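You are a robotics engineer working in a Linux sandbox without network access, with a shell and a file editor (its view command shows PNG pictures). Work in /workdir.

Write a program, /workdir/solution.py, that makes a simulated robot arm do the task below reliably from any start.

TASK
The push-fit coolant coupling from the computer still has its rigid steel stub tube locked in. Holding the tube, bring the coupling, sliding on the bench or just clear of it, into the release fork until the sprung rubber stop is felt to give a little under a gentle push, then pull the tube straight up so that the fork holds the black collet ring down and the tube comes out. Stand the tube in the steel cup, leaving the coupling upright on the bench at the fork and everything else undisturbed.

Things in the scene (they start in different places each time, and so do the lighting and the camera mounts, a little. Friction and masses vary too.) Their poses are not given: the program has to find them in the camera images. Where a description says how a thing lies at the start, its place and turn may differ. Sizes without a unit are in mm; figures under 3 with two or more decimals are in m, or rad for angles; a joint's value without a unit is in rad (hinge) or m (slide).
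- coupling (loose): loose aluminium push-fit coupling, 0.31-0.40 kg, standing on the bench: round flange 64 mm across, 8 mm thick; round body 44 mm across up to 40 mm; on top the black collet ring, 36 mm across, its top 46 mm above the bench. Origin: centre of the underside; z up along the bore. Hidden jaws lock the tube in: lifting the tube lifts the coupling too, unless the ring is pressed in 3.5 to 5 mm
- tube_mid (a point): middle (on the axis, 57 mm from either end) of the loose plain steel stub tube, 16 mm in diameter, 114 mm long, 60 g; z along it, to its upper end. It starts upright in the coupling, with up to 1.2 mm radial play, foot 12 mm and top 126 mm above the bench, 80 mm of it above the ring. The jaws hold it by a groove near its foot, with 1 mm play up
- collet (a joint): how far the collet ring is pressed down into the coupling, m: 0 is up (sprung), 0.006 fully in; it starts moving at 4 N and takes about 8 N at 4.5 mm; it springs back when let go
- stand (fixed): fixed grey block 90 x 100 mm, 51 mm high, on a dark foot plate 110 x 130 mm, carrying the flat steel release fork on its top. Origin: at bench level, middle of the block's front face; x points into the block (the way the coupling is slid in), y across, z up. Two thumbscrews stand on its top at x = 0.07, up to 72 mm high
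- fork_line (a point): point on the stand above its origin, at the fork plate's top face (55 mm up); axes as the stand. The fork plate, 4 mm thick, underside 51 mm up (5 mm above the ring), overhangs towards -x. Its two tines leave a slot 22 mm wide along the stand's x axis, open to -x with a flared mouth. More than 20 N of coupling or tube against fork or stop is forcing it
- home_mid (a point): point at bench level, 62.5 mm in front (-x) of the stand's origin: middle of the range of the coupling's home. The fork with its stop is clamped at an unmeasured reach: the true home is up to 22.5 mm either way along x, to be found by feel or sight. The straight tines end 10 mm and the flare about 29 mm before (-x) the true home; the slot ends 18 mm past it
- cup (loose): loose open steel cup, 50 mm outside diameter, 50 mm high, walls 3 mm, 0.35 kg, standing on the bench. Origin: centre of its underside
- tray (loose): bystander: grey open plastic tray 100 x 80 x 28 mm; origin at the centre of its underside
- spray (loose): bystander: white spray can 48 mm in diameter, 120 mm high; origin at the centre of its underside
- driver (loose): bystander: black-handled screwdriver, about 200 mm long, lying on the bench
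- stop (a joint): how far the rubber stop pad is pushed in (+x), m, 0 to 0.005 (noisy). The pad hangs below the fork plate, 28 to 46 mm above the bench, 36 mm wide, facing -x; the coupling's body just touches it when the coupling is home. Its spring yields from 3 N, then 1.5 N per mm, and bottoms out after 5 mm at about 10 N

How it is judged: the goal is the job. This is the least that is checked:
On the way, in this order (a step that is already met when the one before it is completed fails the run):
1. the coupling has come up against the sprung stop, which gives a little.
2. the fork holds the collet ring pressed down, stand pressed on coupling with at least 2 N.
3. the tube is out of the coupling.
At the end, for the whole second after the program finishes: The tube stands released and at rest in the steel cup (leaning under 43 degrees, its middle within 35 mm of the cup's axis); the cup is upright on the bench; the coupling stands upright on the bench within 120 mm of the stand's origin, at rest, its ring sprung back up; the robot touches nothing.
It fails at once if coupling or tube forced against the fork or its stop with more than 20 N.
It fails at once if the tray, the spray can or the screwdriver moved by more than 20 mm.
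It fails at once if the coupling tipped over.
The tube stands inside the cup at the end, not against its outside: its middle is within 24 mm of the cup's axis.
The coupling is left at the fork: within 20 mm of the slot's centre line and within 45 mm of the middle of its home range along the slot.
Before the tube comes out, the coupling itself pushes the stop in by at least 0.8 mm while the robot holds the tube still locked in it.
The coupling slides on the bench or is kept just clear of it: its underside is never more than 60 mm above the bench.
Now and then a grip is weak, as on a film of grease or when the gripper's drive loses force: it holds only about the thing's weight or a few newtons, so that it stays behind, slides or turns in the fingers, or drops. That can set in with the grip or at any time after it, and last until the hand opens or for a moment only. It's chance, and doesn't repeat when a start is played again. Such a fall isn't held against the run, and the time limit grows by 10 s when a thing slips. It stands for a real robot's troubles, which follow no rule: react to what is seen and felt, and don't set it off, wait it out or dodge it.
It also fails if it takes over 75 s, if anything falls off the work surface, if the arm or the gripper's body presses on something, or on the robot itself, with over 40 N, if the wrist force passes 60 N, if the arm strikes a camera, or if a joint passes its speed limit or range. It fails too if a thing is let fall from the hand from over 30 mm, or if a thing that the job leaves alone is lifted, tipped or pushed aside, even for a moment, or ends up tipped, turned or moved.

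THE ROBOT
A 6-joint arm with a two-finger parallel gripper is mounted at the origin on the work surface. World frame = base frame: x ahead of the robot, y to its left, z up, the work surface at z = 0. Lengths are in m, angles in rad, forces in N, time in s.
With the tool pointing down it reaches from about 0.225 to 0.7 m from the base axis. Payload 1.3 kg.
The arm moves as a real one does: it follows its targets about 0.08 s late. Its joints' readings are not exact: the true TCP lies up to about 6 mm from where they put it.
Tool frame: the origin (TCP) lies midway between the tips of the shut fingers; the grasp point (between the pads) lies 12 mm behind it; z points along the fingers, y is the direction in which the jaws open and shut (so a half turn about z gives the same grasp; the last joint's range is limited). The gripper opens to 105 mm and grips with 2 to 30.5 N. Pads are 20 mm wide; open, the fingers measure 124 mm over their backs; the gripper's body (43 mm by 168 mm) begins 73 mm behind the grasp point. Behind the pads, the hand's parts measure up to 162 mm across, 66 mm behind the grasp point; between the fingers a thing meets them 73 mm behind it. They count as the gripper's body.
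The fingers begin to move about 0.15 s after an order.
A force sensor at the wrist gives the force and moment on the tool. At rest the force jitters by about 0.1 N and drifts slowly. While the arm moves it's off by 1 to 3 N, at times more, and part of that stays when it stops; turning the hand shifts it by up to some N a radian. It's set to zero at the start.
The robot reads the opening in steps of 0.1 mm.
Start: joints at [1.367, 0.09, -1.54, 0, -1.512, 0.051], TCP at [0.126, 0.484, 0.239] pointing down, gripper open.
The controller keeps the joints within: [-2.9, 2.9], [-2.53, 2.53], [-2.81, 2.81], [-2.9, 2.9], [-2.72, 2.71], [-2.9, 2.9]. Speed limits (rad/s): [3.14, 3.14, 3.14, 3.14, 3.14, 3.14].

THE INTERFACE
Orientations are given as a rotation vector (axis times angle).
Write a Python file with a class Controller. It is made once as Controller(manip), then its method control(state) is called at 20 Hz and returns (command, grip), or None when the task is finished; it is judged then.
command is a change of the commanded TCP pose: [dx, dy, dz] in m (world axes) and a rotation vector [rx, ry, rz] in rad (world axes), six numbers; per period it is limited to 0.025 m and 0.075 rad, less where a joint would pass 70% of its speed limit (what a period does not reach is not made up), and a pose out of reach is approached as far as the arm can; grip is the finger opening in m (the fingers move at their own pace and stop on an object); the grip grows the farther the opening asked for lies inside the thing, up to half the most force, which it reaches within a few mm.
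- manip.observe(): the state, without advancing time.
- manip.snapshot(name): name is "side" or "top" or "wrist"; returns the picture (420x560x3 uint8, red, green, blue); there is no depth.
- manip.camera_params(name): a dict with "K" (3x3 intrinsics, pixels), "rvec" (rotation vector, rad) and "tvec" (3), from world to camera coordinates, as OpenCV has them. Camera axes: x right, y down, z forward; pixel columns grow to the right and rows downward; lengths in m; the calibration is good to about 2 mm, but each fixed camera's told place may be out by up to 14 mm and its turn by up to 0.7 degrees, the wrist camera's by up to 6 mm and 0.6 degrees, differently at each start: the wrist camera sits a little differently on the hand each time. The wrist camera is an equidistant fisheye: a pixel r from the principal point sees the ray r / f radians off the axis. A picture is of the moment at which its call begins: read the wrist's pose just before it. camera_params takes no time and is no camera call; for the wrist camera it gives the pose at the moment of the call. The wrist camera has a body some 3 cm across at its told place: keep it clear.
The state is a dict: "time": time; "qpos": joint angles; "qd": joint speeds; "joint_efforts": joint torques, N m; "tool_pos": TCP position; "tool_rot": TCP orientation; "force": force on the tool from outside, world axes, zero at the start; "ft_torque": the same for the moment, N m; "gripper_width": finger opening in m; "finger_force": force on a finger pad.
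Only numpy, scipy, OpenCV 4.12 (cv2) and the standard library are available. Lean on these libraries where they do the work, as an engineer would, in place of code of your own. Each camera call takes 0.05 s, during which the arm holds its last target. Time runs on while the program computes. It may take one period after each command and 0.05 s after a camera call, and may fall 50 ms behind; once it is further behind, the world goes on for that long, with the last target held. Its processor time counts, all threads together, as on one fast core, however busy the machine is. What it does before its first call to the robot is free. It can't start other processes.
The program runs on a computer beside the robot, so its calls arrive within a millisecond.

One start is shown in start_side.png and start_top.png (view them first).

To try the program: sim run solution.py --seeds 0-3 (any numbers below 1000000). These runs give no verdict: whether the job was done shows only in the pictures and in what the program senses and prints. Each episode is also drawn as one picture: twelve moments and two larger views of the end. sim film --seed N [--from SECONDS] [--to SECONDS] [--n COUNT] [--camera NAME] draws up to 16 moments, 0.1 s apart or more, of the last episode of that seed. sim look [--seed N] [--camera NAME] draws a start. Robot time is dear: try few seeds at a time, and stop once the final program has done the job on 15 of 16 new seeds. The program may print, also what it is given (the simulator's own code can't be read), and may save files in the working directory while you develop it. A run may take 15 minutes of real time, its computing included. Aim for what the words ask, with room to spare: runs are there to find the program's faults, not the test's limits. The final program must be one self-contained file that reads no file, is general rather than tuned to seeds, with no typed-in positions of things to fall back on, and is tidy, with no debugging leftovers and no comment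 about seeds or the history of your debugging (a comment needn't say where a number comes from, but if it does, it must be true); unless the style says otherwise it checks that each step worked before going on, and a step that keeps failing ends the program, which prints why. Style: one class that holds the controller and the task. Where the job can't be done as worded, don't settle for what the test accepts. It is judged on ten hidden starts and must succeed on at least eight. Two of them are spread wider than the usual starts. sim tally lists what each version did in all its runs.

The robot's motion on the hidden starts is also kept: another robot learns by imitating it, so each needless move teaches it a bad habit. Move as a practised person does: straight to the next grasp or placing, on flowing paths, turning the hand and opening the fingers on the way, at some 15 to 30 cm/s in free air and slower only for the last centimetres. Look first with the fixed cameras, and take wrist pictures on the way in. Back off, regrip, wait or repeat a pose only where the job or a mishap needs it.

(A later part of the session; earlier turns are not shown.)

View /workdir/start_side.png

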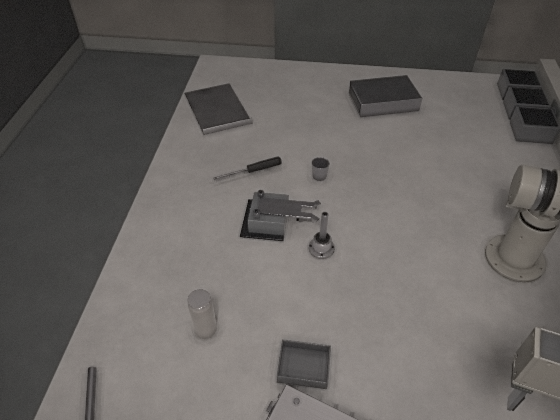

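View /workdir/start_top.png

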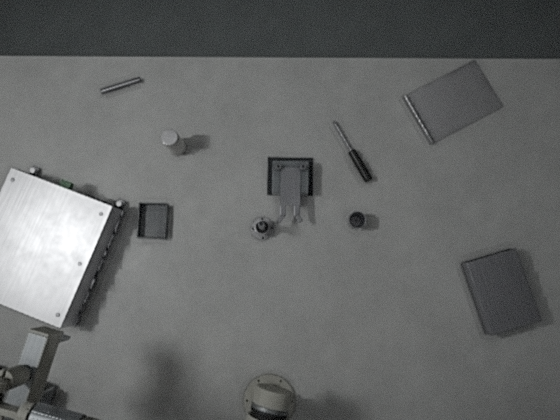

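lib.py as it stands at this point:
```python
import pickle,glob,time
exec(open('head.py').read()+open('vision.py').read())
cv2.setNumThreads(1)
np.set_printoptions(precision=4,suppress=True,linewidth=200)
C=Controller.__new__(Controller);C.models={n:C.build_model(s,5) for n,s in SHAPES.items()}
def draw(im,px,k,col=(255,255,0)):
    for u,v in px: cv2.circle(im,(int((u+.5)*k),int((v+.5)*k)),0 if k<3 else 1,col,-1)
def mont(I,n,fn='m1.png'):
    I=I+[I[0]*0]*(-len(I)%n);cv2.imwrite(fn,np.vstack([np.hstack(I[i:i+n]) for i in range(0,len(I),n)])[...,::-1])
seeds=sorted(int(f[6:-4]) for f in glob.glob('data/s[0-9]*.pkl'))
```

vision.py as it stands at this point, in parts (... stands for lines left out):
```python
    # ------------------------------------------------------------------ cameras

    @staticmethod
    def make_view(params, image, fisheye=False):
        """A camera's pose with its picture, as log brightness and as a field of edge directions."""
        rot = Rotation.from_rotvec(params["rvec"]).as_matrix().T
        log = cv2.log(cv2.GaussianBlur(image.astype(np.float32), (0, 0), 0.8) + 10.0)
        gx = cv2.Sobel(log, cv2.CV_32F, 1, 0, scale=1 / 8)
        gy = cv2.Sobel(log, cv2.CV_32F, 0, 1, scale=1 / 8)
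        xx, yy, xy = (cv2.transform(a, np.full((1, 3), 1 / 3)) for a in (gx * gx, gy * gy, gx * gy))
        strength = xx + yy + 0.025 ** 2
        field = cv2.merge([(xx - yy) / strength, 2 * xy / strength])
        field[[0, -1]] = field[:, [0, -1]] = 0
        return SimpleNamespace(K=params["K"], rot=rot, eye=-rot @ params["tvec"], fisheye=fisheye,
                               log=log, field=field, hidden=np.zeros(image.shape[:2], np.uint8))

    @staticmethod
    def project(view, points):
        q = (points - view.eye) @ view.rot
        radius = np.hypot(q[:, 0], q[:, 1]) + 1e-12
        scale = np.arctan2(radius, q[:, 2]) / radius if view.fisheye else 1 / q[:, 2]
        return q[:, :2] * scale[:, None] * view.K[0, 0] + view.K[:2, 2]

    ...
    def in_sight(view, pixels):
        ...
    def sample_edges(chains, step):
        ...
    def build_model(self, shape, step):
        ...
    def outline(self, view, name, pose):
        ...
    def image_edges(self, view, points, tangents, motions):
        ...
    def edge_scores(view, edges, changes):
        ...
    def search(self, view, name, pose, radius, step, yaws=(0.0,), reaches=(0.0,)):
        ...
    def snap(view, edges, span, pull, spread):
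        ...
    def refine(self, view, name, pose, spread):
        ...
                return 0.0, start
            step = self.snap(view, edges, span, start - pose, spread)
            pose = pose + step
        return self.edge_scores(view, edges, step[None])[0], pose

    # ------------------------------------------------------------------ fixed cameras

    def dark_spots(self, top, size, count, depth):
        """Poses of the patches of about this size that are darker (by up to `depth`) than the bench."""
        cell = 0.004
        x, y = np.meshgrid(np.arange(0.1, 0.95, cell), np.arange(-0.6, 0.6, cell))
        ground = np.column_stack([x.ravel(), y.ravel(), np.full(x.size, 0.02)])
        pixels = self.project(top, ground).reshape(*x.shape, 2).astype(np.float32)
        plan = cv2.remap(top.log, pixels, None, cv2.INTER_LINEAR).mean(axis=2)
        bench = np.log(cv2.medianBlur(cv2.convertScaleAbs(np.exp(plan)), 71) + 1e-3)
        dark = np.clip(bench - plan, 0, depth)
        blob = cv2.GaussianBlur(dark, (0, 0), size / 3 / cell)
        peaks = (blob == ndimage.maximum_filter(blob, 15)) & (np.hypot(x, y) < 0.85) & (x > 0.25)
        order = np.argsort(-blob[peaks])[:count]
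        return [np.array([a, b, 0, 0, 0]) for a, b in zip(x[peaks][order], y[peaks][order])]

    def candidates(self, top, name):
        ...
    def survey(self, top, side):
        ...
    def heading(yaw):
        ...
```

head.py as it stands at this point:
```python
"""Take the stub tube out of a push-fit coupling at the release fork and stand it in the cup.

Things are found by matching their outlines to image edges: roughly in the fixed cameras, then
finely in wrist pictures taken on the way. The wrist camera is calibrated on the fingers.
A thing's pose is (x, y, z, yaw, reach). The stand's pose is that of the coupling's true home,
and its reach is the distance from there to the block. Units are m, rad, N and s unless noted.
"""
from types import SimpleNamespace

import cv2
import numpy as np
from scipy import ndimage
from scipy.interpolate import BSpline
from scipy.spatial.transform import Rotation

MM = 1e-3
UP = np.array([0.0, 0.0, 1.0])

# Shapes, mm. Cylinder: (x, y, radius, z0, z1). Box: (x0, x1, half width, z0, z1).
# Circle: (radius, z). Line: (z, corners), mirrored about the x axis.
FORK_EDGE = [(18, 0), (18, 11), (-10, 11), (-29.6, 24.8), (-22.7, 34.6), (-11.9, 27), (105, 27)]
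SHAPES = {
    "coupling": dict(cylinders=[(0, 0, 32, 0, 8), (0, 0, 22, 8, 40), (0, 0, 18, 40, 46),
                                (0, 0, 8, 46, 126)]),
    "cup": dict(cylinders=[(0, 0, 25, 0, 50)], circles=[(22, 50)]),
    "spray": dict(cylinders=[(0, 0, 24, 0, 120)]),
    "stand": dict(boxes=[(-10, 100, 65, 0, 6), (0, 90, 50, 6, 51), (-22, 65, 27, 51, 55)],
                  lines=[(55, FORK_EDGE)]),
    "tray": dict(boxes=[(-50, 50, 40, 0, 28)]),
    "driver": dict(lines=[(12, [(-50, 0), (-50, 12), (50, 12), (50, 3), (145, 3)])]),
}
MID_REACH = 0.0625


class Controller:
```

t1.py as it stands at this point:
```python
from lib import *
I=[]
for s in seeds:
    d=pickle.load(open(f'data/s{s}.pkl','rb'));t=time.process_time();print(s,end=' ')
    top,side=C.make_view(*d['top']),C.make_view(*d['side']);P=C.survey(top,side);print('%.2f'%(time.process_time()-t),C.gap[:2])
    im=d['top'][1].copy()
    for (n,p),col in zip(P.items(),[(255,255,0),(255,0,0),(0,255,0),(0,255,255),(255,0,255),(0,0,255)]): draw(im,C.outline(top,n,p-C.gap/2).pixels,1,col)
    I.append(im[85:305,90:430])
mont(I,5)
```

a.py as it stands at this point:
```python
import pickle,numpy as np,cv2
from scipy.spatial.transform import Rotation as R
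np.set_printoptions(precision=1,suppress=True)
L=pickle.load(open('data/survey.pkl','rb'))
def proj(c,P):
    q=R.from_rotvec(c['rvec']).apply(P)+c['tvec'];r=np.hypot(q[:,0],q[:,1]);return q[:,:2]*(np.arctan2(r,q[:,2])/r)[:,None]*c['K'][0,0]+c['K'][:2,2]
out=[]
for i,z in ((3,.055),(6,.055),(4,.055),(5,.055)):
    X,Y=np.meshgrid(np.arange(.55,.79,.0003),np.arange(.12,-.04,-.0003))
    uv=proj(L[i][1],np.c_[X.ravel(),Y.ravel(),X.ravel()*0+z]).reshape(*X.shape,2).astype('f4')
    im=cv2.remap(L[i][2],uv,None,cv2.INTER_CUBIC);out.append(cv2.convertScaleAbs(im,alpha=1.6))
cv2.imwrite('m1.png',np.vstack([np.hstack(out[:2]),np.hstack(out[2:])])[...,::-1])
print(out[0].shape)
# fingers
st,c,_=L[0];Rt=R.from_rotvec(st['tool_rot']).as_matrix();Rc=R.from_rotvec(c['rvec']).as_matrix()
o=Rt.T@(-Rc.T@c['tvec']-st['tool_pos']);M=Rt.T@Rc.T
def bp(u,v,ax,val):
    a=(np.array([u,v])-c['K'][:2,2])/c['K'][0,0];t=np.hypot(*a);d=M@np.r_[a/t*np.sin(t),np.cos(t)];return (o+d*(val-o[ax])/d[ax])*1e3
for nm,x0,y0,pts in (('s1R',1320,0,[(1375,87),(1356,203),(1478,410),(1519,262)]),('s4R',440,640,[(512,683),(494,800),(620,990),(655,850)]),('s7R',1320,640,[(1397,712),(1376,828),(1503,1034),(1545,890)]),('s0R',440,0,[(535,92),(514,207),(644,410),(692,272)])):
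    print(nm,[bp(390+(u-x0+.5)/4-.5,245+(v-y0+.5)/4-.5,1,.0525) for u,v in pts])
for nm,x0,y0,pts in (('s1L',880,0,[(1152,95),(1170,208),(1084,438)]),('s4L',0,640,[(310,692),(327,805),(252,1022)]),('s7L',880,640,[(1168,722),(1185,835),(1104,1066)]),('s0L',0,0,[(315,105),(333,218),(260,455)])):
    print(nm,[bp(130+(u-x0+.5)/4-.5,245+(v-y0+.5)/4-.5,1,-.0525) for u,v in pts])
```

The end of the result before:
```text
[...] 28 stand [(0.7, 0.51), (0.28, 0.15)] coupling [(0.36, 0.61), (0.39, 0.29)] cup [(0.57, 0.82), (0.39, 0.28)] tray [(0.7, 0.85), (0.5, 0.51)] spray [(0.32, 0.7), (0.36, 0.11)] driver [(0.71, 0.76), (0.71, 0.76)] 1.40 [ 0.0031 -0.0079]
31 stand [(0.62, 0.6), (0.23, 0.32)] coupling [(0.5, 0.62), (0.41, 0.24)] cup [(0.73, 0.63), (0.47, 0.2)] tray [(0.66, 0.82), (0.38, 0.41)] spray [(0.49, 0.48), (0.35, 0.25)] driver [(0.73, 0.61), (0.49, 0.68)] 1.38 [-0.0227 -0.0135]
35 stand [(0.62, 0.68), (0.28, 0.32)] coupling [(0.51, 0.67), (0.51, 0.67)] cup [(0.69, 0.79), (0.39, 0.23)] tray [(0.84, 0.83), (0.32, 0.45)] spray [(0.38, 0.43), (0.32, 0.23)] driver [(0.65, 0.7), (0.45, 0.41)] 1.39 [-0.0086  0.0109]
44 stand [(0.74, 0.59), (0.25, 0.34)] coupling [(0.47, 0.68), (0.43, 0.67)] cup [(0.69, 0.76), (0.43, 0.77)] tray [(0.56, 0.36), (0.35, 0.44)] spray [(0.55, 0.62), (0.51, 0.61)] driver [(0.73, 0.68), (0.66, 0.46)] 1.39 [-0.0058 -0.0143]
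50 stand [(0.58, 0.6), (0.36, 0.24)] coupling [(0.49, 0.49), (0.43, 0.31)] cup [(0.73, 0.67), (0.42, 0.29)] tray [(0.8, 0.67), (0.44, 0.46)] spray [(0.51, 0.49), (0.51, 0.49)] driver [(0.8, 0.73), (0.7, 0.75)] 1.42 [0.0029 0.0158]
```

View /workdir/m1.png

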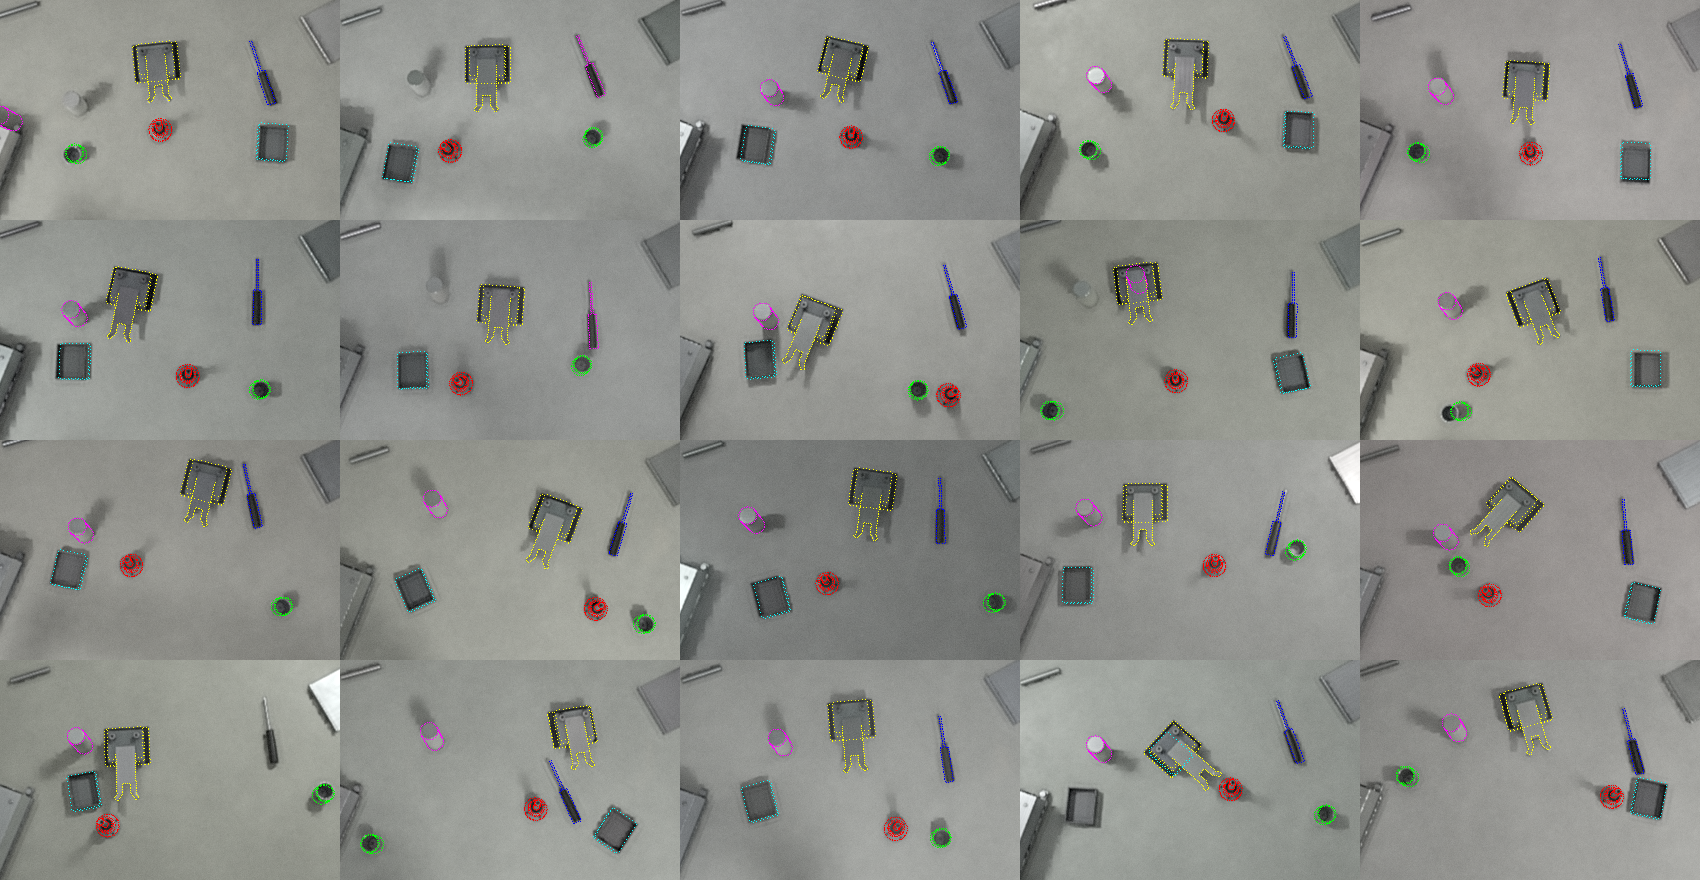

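```bash
cd /workdir; python3 - <<'E'
s=open('vision.py').read()
a=s.index("    def dark_spots");b=s.index("    @staticmethod\n    def heading")
s=s[:a]+'''    def darkness(self, top):
        """A plan of the bench: how much darker than its surroundings each place looks from above."""
        x, y = np.meshgrid(np.arange(0.1, 0.95, CELL), np.arange(-0.6, 0.6, CELL))
        ground = np.column_stack([x.ravel(), y.ravel(), np.full(x.size, 0.03)])
        pixels = self.project(top, ground).reshape(*x.shape, 2).astype(np.float32)
        plan = cv2.remap(top.log, pixels, None, cv2.INTER_LINEAR).mean(axis=2)
        bench = np.log(cv2.medianBlur(cv2.convertScaleAbs(np.exp(plan)), 71) + 1e-3)
        return SimpleNamespace(x=x, y=y, pixels=pixels, dark=np.maximum(bench - plan, 0).astype(np.float32))

    @staticmethod
    def dark_spots(plan, size, count, depth):
        """Poses at the darkest patches of about this size; darkness counts up to `depth`."""
        blob = cv2.GaussianBlur(np.minimum(plan.dark, depth), (0, 0), size / 3 / CELL)
        peaks = (blob == ndimage.maximum_filter(blob, 9)) & (np.hypot(plan.x, plan.y) < 0.88) & (plan.x > 0.22)
        order = np.argsort(-blob[peaks])[:count]
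        return [np.array([x, y, 0, 0, 0]) for x, y in zip(plan.x[peaks][order], plan.y[peaks][order])]

    @staticmethod
    def dark_bars(plan):
        """Poses of the dark patches that are shaped like the screwdriver's handle."""
        for level in (0.3, 0.45, 0.6, 0.8):
            mask = cv2.morphologyEx(np.uint8(plan.dark > level), cv2.MORPH_OPEN, np.ones((3, 3)))
            for contour in cv2.findContours(mask, cv2.RETR_EXTERNAL, cv2.CHAIN_APPROX_SIMPLE)[0]:
                (u, v), sides, angle = cv2.minAreaRect(contour)
                if 0.075 < max(sides) * CELL < 0.125 and 0.01 < min(sides) * CELL < 0.04:
                    yaw = np.radians(angle + 90 * (sides[1] > sides[0]))
                    yield np.array([plan.x[0, 0] + u * CELL, plan.y[0, 0] + v * CELL, 0, yaw, 0])

    def candidates(self, top, plan, name):
        """The likeliest poses of a thing in the top picture."""
        def ranked(trials, *grid):
            found = [self.search(top, name, pose, *grid) for pose in trials]
            return [pose for _, pose in sorted(found, key=lambda f: -f[0])]

        if name == "stand":
            rough = ranked([spot + (*(-(MID_REACH + 0.04) * self.heading(yaw)), yaw, MID_REACH)
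                            for spot in self.dark_spots(plan, 0.12, 4, 0.6)
                            for yaw in np.arange(-1.5, 1.51, 0.1)], 0.032, 0.004)[0]
            return ranked([rough + (*(-extra * self.heading(rough[3])), 0, extra)
                           for extra in np.arange(-0.024, 0.025, 0.004)], 0.006, 0.002, (-0.04, 0, 0.04))[:2]
        if name == "tray":
            return ranked(self.dark_spots(plan, 0.08, 7, 0.6), 0.021, 0.003, np.arange(0, np.pi, 0.15))[:3]
        if name == "driver":
            return ranked(self.dark_bars(plan), 0.012, 0.003, np.add.outer((0, np.pi), (-0.06, 0, 0.06)).ravel())[:4]
        if name == "spray":
            return ranked([np.array([x, y, 0, 0, 0]) for x in np.arange(0.35, 0.8, 0.1)
                           for y in np.arange(-0.35, 0.4, 0.1)], 0.051, 0.003)[:10]
        return ranked(self.dark_spots(plan, 0.03, 40, 1.5), 0.014, 0.002)[:8]

    def survey(self, top, side):
        """Find the things in the top picture and let the side picture confirm them."""
        plan, poses, gap = self.darkness(top), {}, np.zeros(5)
        spread = (0.01, 0.01, 1e-4, 0.1, 0.01)
        for name in ("stand", "tray", "coupling", "cup", "driver", "spray"):
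            rated = []
            for pose in self.candidates(top, plan, name):
                score, pose = self.refine(top, name, pose, spread)
                _, second = self.search(side, name, pose + gap, 0.06 if name == "stand" else 0.018, 0.002)
                second_score, second = self.refine(side, name, second, spread)
                rated.append(((score + (second_score or 0.6 * score)) / 2, pose, second))
            rated.sort(key=lambda r: -r[0])  #DBG
            print(name, [round(float(r[0]),2) for i,r in enumerate(rated) if i==0 or np.linalg.norm((r[1]-rated[0][1])[:2])>.01][:2], end=' ')  #DBG
            score, pose, second = max(rated, key=lambda r: r[0], default=(0, None, None))
            if score < 0.3:
                continue
            poses[name] = (pose + second) / 2
            if name == "stand":
                gap[:2] = (second - pose)[:2]
            taken = np.zeros_like(top.hidden)
            self.cover(taken, self.outline(top, name, pose).pixels, 1)
            top.field[taken > 0] = 0
            plan.dark[cv2.remap(taken, plan.pixels, None, cv2.INTER_NEAREST) > 0] = 0
        self.gap = gap  #DBG
        return poses

    @staticmethod
    def cover(mask, pixels, margin):
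        """Mark the hull of some pixels, with a margin, in a mask."""
        hull = cv2.convexHull(np.round(pixels).astype(np.int32))
        cv2.fillConvexPoly(mask, hull, 1)
        cv2.polylines(mask, [hull], True, 1, 2 * margin)

'''+s[b:]
open('vision.py','w').write(s)
h=open('head.py').read().replace("MID_REACH = 0.0625\n","MID_REACH = 0.0625\nCELL = 0.004\n");open('head.py','w').write(h)
E
python3 t1.py
cat > t2.py <<'E'
from lib import *
from scipy.optimize import least_squares
import copy
def chains(g,w):
    a,b,t,u,sl,z0,z1,tl,nub=g;h=w*500
    R=[[(a,h,z0),(-a,h,z0),(-a,h,z1)],[(-a,h,z1),(-a,h+t,z1)],[(-b,h+t,z1-2),(-b,h+t,-58)],[(b,h+t,0),(b,h+u,0),(b,h+u+sl,-55)]]
    Lf=[[(a,-h-nub,z0),(-a,-h-nub,z0),(-a,-h-nub,z1)],[(-b,-h-tl,z1-2),(-b,-h-tl,-58)],[(b,-h-tl,0),(b,-h-u,0),(b,-h-u-sl,-55)]]
    return R+Lf
g0=np.array([9,9.5,3,8,3,-1,-45,3,.7])
def samp(g,w):
    out=[]
    for c,c0 in zip(chains(g,w),chains(g0,w)):
        c=np.array(c,float);c0=np.array(c0,float)
        for i in range(len(c)-1):
            n=max(3,int(np.linalg.norm(c0[i+1]-c0[i])/2));sh=(np.arange(n)[:,None]+.7)/(n+.4);d=c[i+1]-c[i]
            out.append(np.hstack([(c[i]+sh*d)*1e-3,np.ones((n,1))*d/np.linalg.norm(d)]))
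    return np.vstack(out)
F=[]
def add(k,st,c,im):
    v=C.make_view(c,im,True);Rt=Rotation.from_rotvec(st['tool_rot']).as_matrix();v.eye=Rt.T@(v.eye-st['tool_pos']);v.rot=Rt.T@v.rot;F.append((k,v,st['gripper_width'],im))
for k,s in enumerate(seeds):
    d=pickle.load(open(f'data/s{s}.pkl','rb'));add(k,d['st'],*d['wrist'])
for l in pickle.load(open('data/survey.pkl','rb'))[5:]: add(0,*l)
def cam(v,x):
    v=copy.copy(v);v.eye=v.eye+x[:3];v.rot=Rotation.from_rotvec(x[3:]).as_matrix()@v.rot;return v
X=np.zeros((len(seeds),6));g=g0.copy()
ax=np.arange(-8,8.1,.8)*1e-3;G=np.stack(np.meshgrid(ax,ax,ax[::2]),3).reshape(-1,3)
for k,v,w,_ in F[:len(seeds)]:
    e=samp(g,w);E=C.image_edges(v,e[:,:3],e[:,3:],[*-np.eye(3)]);sc=C.edge_scores(v,E,G);X[k,:3]=G[sc.argmax()]
for span in (3,2,2,1.5):
    O=[]
    for k,v,w,_ in F:
        e=samp(g,w);vv=cam(v,X[k]);p=C.project(vv,e[:,:3]);t=C.project(vv,e[:,:3]+1e-5*e[:,3:])-p;n=t[:,::-1]*(1,-1)/np.hypot(*t.T)[:,None]
        o=np.arange(-span-.75,span+.76,.125);pr=cv2.remap(v.log,(p[:,None]+o[:,None]*n[:,None]).astype('f4'),None,cv2.INTER_CUBIC).mean(2);sl=abs(pr[:,12:]-pr[:,:-12])
        O.append((p+n*o[6:-6][sl.argmax(1)][:,None],n,sl.max(1)>.04))
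    def res(z):
        g=z[:9];X=z[9:].reshape(-1,6)*1e-3
        r=[np.sum((C.project(cam(v,X[k]),samp(g,w)[:,:3])-q)*n,1)*m for (k,v,w,_),(q,n,m) in zip(F,O)]
        r=np.concatenate(r);r=np.sign(r)*np.sqrt(np.log1p((r/.5)**2))*.5
        return np.r_[r,(X/[.003,.003,.003,.005,.005,.005]).ravel(),X[:,3:].mean(0)/.0003]
    r=least_squares(res,np.r_[g,X.ravel()*1e3],max_nfev=6);g=r.x[:9];X=r.x[9:].reshape(-1,6)*1e-3;print(g,np.sqrt(np.mean(r.fun**2)))
print(X*1e3,X.mean(0)*1e3,np.linalg.norm(X[:,:3],axis=1)*1e3)
I=[]
for k,v,w,im in F[:4]+F[-2:]:
    im=cv2.resize(im,None,fx=3,fy=3,interpolation=cv2.INTER_CUBIC);draw(im,C.project(cam(v,X[k]),samp(g,w)[:,:3]),3);I.append(im[760:1200,400:1550])
mont(I,2,'m2.png')
E
python3 t2.py
```

View /workdir/m1.png

View /workdir/m2.png

```text
0 stand [0.61] tray [0.8, 0.41] coupling [0.51, 0.38] cup [0.6, 0.27] driver [0.61, 0.25] spray [0.36, 0.24] 0.66 [-0.0188  0.0127]
1 stand [0.69] tray [0.76, 0.4] coupling [0.61, 0.44] cup [0.82, 0.31] driver [0.79] spray [0.49, 0.31] 0.66 [ 0.0066 -0.0196]
2 stand [0.62] tray [0.82, 0.26] coupling [0.7, 0.42] cup [0.82, 0.31] driver [0.72, 0.32] spray [0.46, 0.21] 0.65 [0.001  0.0132]
3 stand [0.62] tray [0.61, 0.26] coupling [0.61, 0.33] cup [0.69, 0.3] driver [0.76] spray [0.63, 0.44] 0.66 [-0.0048  0.0074]
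4 stand [0.65] tray [0.79, 0.28] coupling [0.54, 0.38] cup [0.78, 0.34] driver [0.78] spray [0.36, 0.32] 0.67 [0.0087 0.006 ]
5 stand [0.69] tray [0.79, 0.23] coupling [0.68, 0.44] cup [0.81, 0.39] driver [0.82] spray [0.4, 0.33] 0.68 [0.0008 0.0051]
6 stand [0.68] tray [0.9, 0.33] coupling [0.56, 0.39] cup [0.77, 0.21] driver [0.79] spray [0.4, 0.22] 0.61 [0.0047 0.0126]
7 stand [0.6] tray [0.77, 0.44] coupling [0.6, 0.44] cup [0.76, 0.28] driver [0.81] spray [0.46, 0.31] 0.63 [0.0026 0.0091]
8 stand [0.64] tray [0.74, 0.39] coupling [0.55, 0.34] cup [0.75, 0.35] driver [0.72] spray [0.48, 0.4] 0.69 [-0.0096 -0.0093]
9 stand [0.67] tray [0.75, 0.42] coupling [0.56, 0.38] cup [0.58, 0.31] driver [0.73] spray [0.44, 0.27] 0.67 [-0.0145  0.0242]
10 stand [0.6] tray [0.73, 0.36] coupling [0.57, 0.41] cup [0.73, 0.28] driver [0.81] spray [0.35, 0.29] 0.66 [0.0009 0.0195]
11 stand [0.63] tray [0.81, 0.48] coupling [0.66, 0.34] cup [0.73, 0.24] driver [0.7] spray [0.47, 0.3] 0.69 [ 0.032  -0.0047]
13 stand [0.57, 0.53] tray [0.77, 0.33] coupling [0.53, 0.33] cup [0.8, 0.29] driver [0.7, 0.3] spray [0.49, 0.31] 0.69 [-0.0226 -0.0124]
15 stand [0.69] tray [0.77, 0.38] coupling [0.47, 0.24] cup [0.69, 0.6] driver [0.71] spray [0.49, 0.23] 0.65 [-0.0033  0.0023]
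19 stand [0.63] tray [0.82, 0.44] coupling [0.46, 0.4] cup [0.73, 0.31] driver [0.79] spray [0.52, 0.33] 0.64 [ 0.0079 -0.0147]
28 stand [0.61] tray [0.7, 0.31] coupling [0.49, 0.34] cup [0.7, 0.28] driver [0.73] spray [0.52, 0.28] 0.66 [ 0.0011 -0.0079]
31 stand [0.61] tray [0.74, 0.33] coupling [0.59, 0.34] cup [0.68, 0.28] driver [0.68] spray [0.48, 0.33] 0.63 [-0.0235 -0.0138]
35 stand [0.65] tray [0.84, 0.35] coupling [0.6, 0.38] cup [0.72, 0.35] driver [0.78, 0.38] spray [0.41, 0.28] 0.66 [-0.0086  0.0109]
44 stand [0.67] tray [0.43, 0.34] coupling [0.57, 0.33] cup [0.73, 0.32] driver [0.71, 0.35] spray [0.56, 0.24] 0.64 [-0.0058 -0.0143]
50 stand [0.6] tray [0.73, 0.38] coupling [0.47, 0.34] cup [0.7, 0.25] driver [0.76] spray [0.5, 0.29] 0.66 [0.0038 0.0161]
[  9.1678   9.5885   2.8315   8.1731   1.4682  -1.2095 -45.2737   2.8802   1.1246] 0.3205869599604624
[  9.2838   9.4511   2.6144   8.2214   1.4736  -1.3151 -45.3625   2.8011   1.1834] 0.3169088928795072
[  9.2318   9.5021   2.7095   8.2238   1.4766  -1.2859 -45.3443   2.8358   1.1754] 0.3168825327354328
[  9.245    9.4837   2.6717   8.225    1.471   -1.2982 -45.3685   2.8193   1.1627] 0.30911855291888873
[[ 2.4381 -3.6492  0.9893 -6.1638  1.4338  3.0958]
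 [ 1.3932  2.4119  0.4336 -3.4411  1.9426  0.901 ]
 [ 3.795  -1.6932 -0.9585  3.8735  0.5473 -2.7895]
 [-1.2176 -1.4509  1.9936 -2.205   0.6645  2.2146]
 [-1.6319 -1.2346 -5.1027 -2.2665 -0.0347  4.891 ]
 [-4.3747 -2.3679 -3.1068  2.0667 -2.3405 -1.1378]
 [-0.892  -3.161   3.7055 -2.034   1.9527  1.858 ]
 [-0.9055  0.4109  0.7245  0.0003  1.2194  1.4514]
 [ 0.6993  1.0546  1.097   3.6314  0.4856 -4.2877]
 [-0.4056 -3.412   1.1531  1.6041 -2.0294  0.3809]
 [ 2.9141  1.9924 -3.3039 -5.0102  0.4581  1.3867]
 [ 4.1634 -1.9558 -2.1201  6.2049  0.2627  1.0188]
 [-0.3029 -3.6574  2.4899  4.3502 -2.6675 -0.7125]
 [-2.2456  3.6403  3.0424 -4.2052  4.4132 -1.3219]
 [ 1.468   1.9983 -0.1304  2.18   -4.0839 -3.5196]
 [-2.4489  1.4696 -2.2859  0.8201 -5.9136 -1.1881]
 [-3.4899 -4.6079  0.4052  6.3216 -1.0141 -1.7766]
 [ 3.2035 -2.7395 -4.3288 -4.6449  0.4329  3.709 ]
 [-0.9281  2.522   3.2491  0.8645  4.6931 -2.345 ]
 [-0.7476 -4.1401  0.065  -1.519  -0.0146 -2.6438]] [ 0.0242 -0.9285 -0.0994  0.0214  0.0204 -0.0408] [4.4989 2.8189 4.2647 2.7499 5.4977 5.8649 4.9516 1.2304 1.6747 3.6244 4.835  5.0649 4.4349 5.2488 2.483  3.6582 5.7945 6.042  4.2164 4.2076]
```

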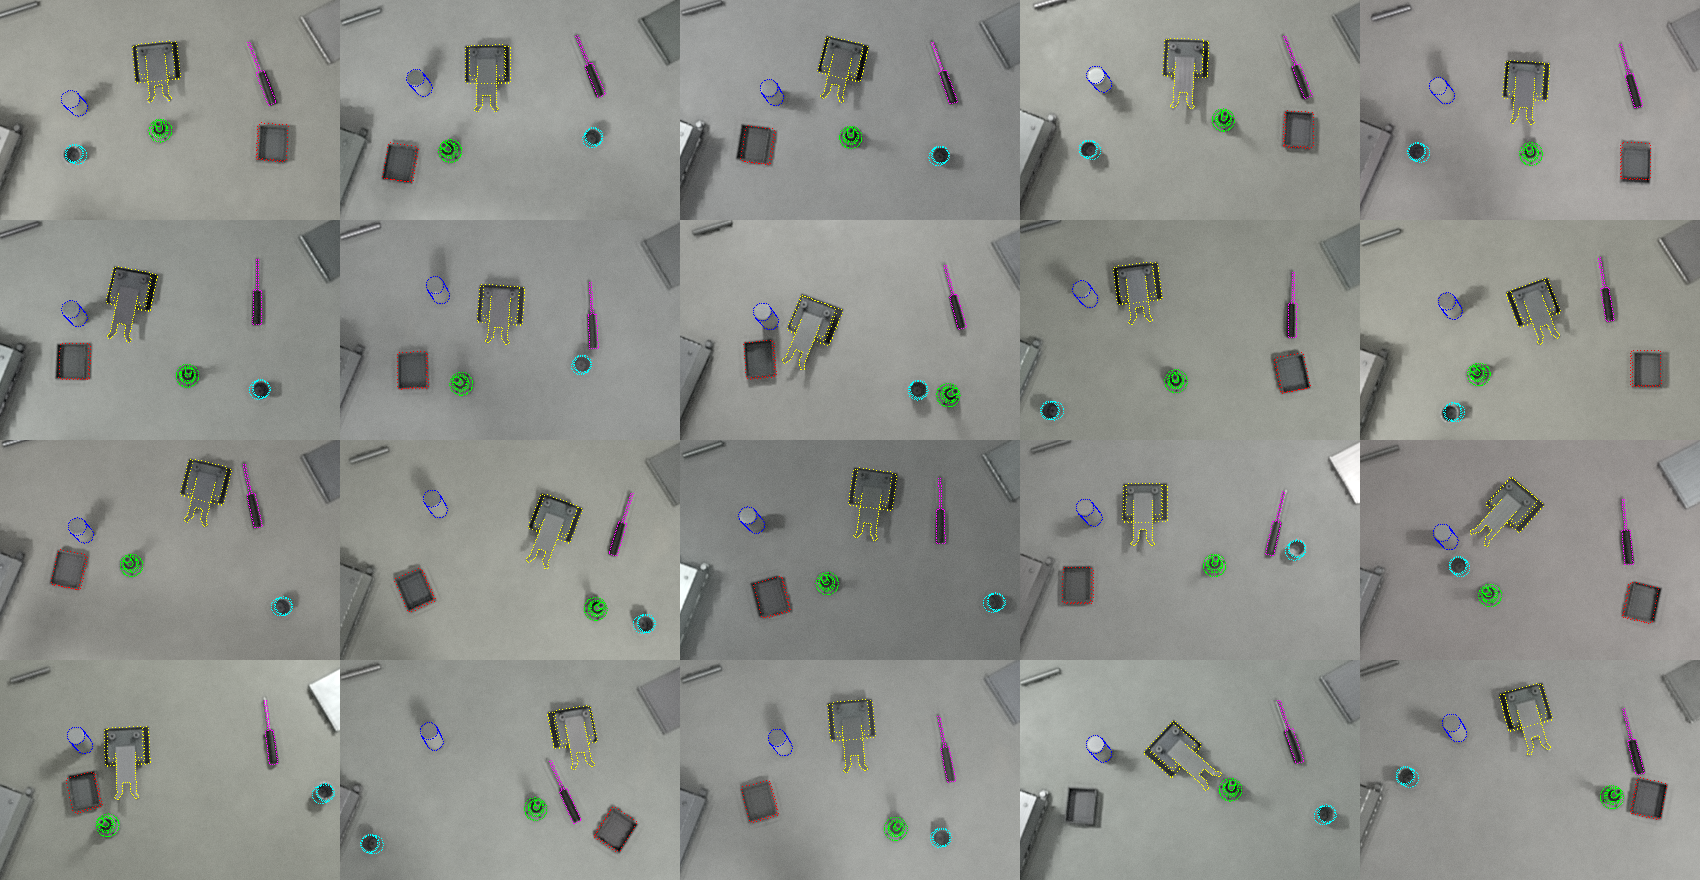

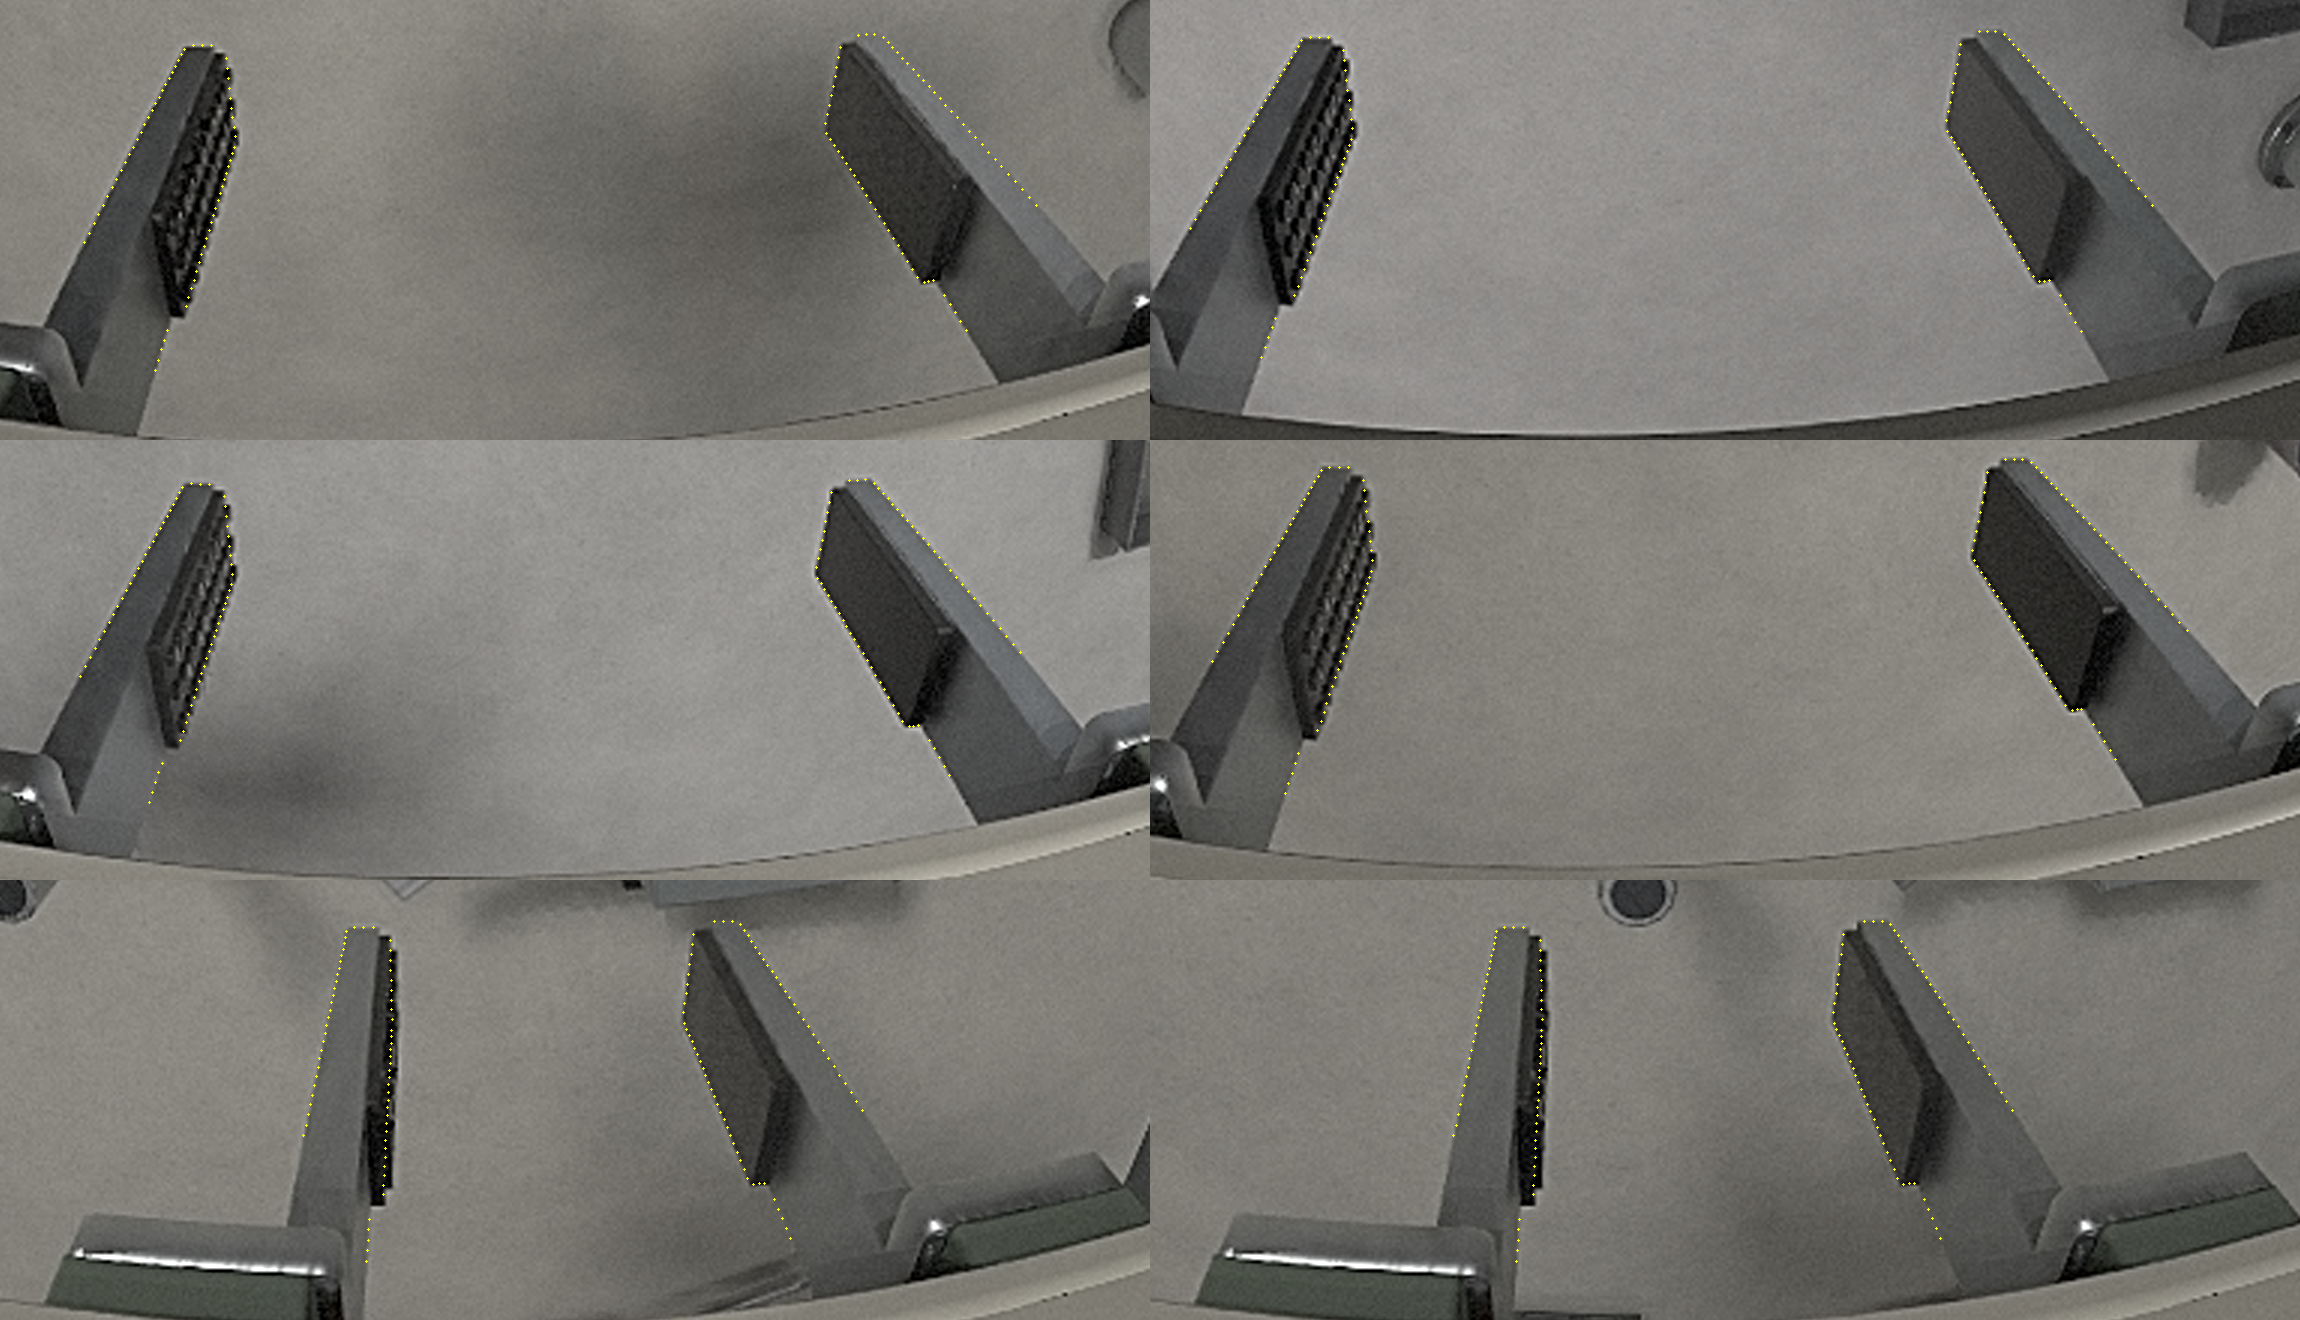

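```bash
cd /workdir; cat > t3.py <<'E'
from lib import *
d=pickle.load(open('data/s44.pkl','rb'));top=C.make_view(*d['top']);plan=C.darkness(top)
print(np.array(C.dark_spots(plan,.08,14,.6))[:,:2])
for s in seeds:
    d=pickle.load(open(f'data/s{s}.pkl','rb'));top,side=C.make_view(*d['top']),C.make_view(*d['side'])
    import io,contextlib
    with contextlib.redirect_stdout(io.StringIO()): P=C.survey(top,side)
    top=C.make_view(*d['top']);print(s,end=' ')
    for m in('coupling','cup'):
        for o in('coupling','cup'):
            print(m[:3],'on',o[:3],np.round([C.search(v,m,P[o]+g*C.gap/2,.016,.002)[0] for v,g in((top,-1),(side,1))],2),end=' ')
    print()
x=np.array([2.4381,-3.6492,0.9893,-6.1638,1.4338,3.0958])*1e-3
d=pickle.load(open(f'data/s0.pkl','rb'));P=C.survey(C.make_view(*d['top']),C.make_view(*d['side']));print(P);I=[]
for st,c,im in pickle.load(open('data/survey.pkl','rb')):
    t=time.process_time();v=C.make_view(c,im,True);Rt=Rotation.from_rotvec(st['tool_rot']);v.eye=v.eye+Rt.apply(x[:3]);v.rot=Rotation.from_rotvec(Rt.apply(x[3:])).as_matrix()@v.rot
    im=cv2.resize(im,None,fx=2,fy=2)
    for n in('stand','coupling','cup'):
        _,p=C.search(v,n,P[n],.026,.002);s,p=C.refine(v,n,p,(.01,.01,.005,.05,.01));print(n,'%.2f'%s,p[:5 if n=='stand' else 3],end=' ');draw(im,C.outline(v,n,p).pixels,2)
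    print('%.3f'%(time.process_time()-t));I.append(im[:700,200:1000])
mont([I[1],I[3],I[5],I[7]],2)
E
python3 t3.py
```

View /workdir/m1.png

```text
[[ 0.232  0.508]
 [ 0.448  0.432]
 [ 0.64   0.1  ]
 [ 0.536 -0.1  ]
 [ 0.652 -0.276]
 [ 0.692  0.06 ]
 [ 0.452 -0.36 ]
 [ 0.632  0.228]
 [ 0.38  -0.588]
 [ 0.228 -0.6  ]
 [ 0.756 -0.432]
 [ 0.592  0.596]
 [ 0.316 -0.344]
 [ 0.34   0.096]]
0 cou on cou [0.43 0.64] cou on cup [0.4  0.34] cup on cou [0.5 0.5] cup on cup [0.7  0.65] 
1 cou on cou [0.58 0.67] cou on cup [0.49 0.41] cup on cou [0.53 0.5 ] cup on cup [0.84 0.83] 
2 cou on cou [0.64 0.75] cou on cup [0.49 0.34] cup on cou [0.56 0.52] cup on cup [0.82 0.83] 
3 cou on cou [0.57 0.69] cou on cup [0.37 0.35] cup on cou [0.58 0.46] cup on cup [0.74 0.69] 
4 cou on cou [0.45 0.64] cou on cup [0.45 0.33] cup on cou [0.51 0.41] cup on cup [0.85 0.77] 
5 cou on cou [0.64 0.74] cou on cup [0.52 0.39] cup on cou [0.6  0.56] cup on cup [0.8  0.87] 
6 cou on cou [0.56 0.67] cou on cup [0.47 0.36] cup on cou [0.64 0.43] cup on cup [0.76 0.82] 
7 cou on cou [0.6  0.61] cou on cup [0.52 0.38] cup on cou [0.53 0.36] cup on cup [0.82 0.79] 
8 cou on cou [0.56 0.54] cou on cup [0.42 0.27] cup on cou [0.69 0.37] cup on cup [0.81 0.66] 
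9 cou on cou [0.5  0.64] cou on cup [0.42 0.35] cup on cou [0.48 0.45] cup on cup [0.62 0.65] 
10 cou on cou [0.56 0.58] cou on cup [0.46 0.39] cup on cou [0.53 0.39] cup on cup [0.77 0.74] 
11 cou on cou [0.63 0.7 ] cou on cup [0.4  0.32] cup on cou [0.58 0.58] cup on cup [0.73 0.8 ] 
13 cou on cou [0.4  0.67] cou on cup [0.39 0.31] cup on cou [0.45 0.46] cup on cup [0.78 0.88] 
15 cou on cou [0.39 0.55] cou on cup [0.32 0.26] cup on cou [0.47 0.43] cup on cup [0.7  0.77] 
19 cou on cou [0.38 0.62] cou on cup [0.45 0.35] cup on cou [0.49 0.37] cup on cup [0.79 0.66] 
28 cou on cou [0.41 0.6 ] cou on cup [0.39 0.31] cup on cou [0.4  0.39] cup on cup [0.7  0.82] 
31 cou on cou [0.51 0.63] cou on cup [0.42 0.27] cup on cou [0.55 0.56] cup on cup [0.75 0.65] 
35 cou on cou [0.53 0.67] cou on cup [0.5 0.3] cup on cou [0.64 0.52] cup on cup [0.75 0.8 ] 
44 cou on cou [0.49 0.67] cou on cup [0.41 0.3 ] cup on cou [0.5  0.48] cup on cup [0.73 0.78] 
50 cou on cou [0.5  0.48] cou on cup [0.43 0.31] cup on cou [0.51 0.27] cup on cup [0.77 0.69] 
stand [0.61] tray [0.8, 0.41] coupling [0.51, 0.38] cup [0.6, 0.27] driver [0.61, 0.25] spray [0.36, 0.24] {'stand': array([ 0.6226,  0.0412, -0.    ,  0.091 ,  0.0526]), 'tray': array([ 0.4808, -0.2727, -0.    ,  3.0463, -0.0012]), 'coupling': array([ 0.5203,  0.0397, -0.    ,  0.0007,  0.    ]), 'cup': array([ 0.4539,  0.2722, -0.    , -0.0023,  0.    ]), 'driver': array([ 0.6389, -0.2627, -0.    ,  0.3223,  0.    ]), 'spray': array([ 0.5899,  0.2714, -0.    , -0.0054,  0.    ])}
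stand 0.60 [ 0.6213  0.0382 -0.0036  0.1065  0.0542] coupling 0.66 [ 0.5179  0.0351 -0.0054] cup 0.70 [ 0.4447  0.2714 -0.0044] 0.023
stand 0.60 [ 0.6196  0.0392 -0.0039  0.1055  0.0526] coupling 0.60 [ 0.5155  0.0373 -0.0087] cup 0.74 [ 0.4427  0.2753 -0.0054] 0.025
stand 0.58 [ 0.6187  0.0394 -0.0017  0.0974  0.0531] coupling 0.63 [ 0.5158  0.0371 -0.0068] cup 0.70 [ 0.4424  0.2758 -0.0053] 0.023
stand 0.72 [0.6218 0.0392 0.0038 0.0934 0.052 ] coupling 0.60 [ 0.5172  0.0372 -0.0043] cup 0.63 [ 0.4436  0.2731 -0.0027] 0.024
stand 0.64 [ 0.6182  0.039  -0.0012  0.0966  0.0542] coupling 0.37 [ 0.5152  0.0373 -0.0039] cup 0.16 [ 0.4507  0.274  -0.0031] 0.025
stand 0.57 [ 0.6179  0.0393 -0.0032  0.0971  0.056 ] coupling 0.60 [ 0.5196  0.0388 -0.0006] cup 0.00 [ 0.4539  0.2722 -0.    ] 0.022
stand 0.61 [ 0.618   0.0393 -0.0035  0.0938  0.0557] coupling 0.69 [ 0.5158  0.0356 -0.0061] cup 0.00 [ 0.4539  0.2722 -0.    ] 0.021
stand 0.59 [ 0.6172  0.0396 -0.003   0.0945  0.0546] coupling 0.50 [0.5177 0.036  0.0004] cup 0.00 [ 0.4539  0.2722 -0.    ] 0.021
```

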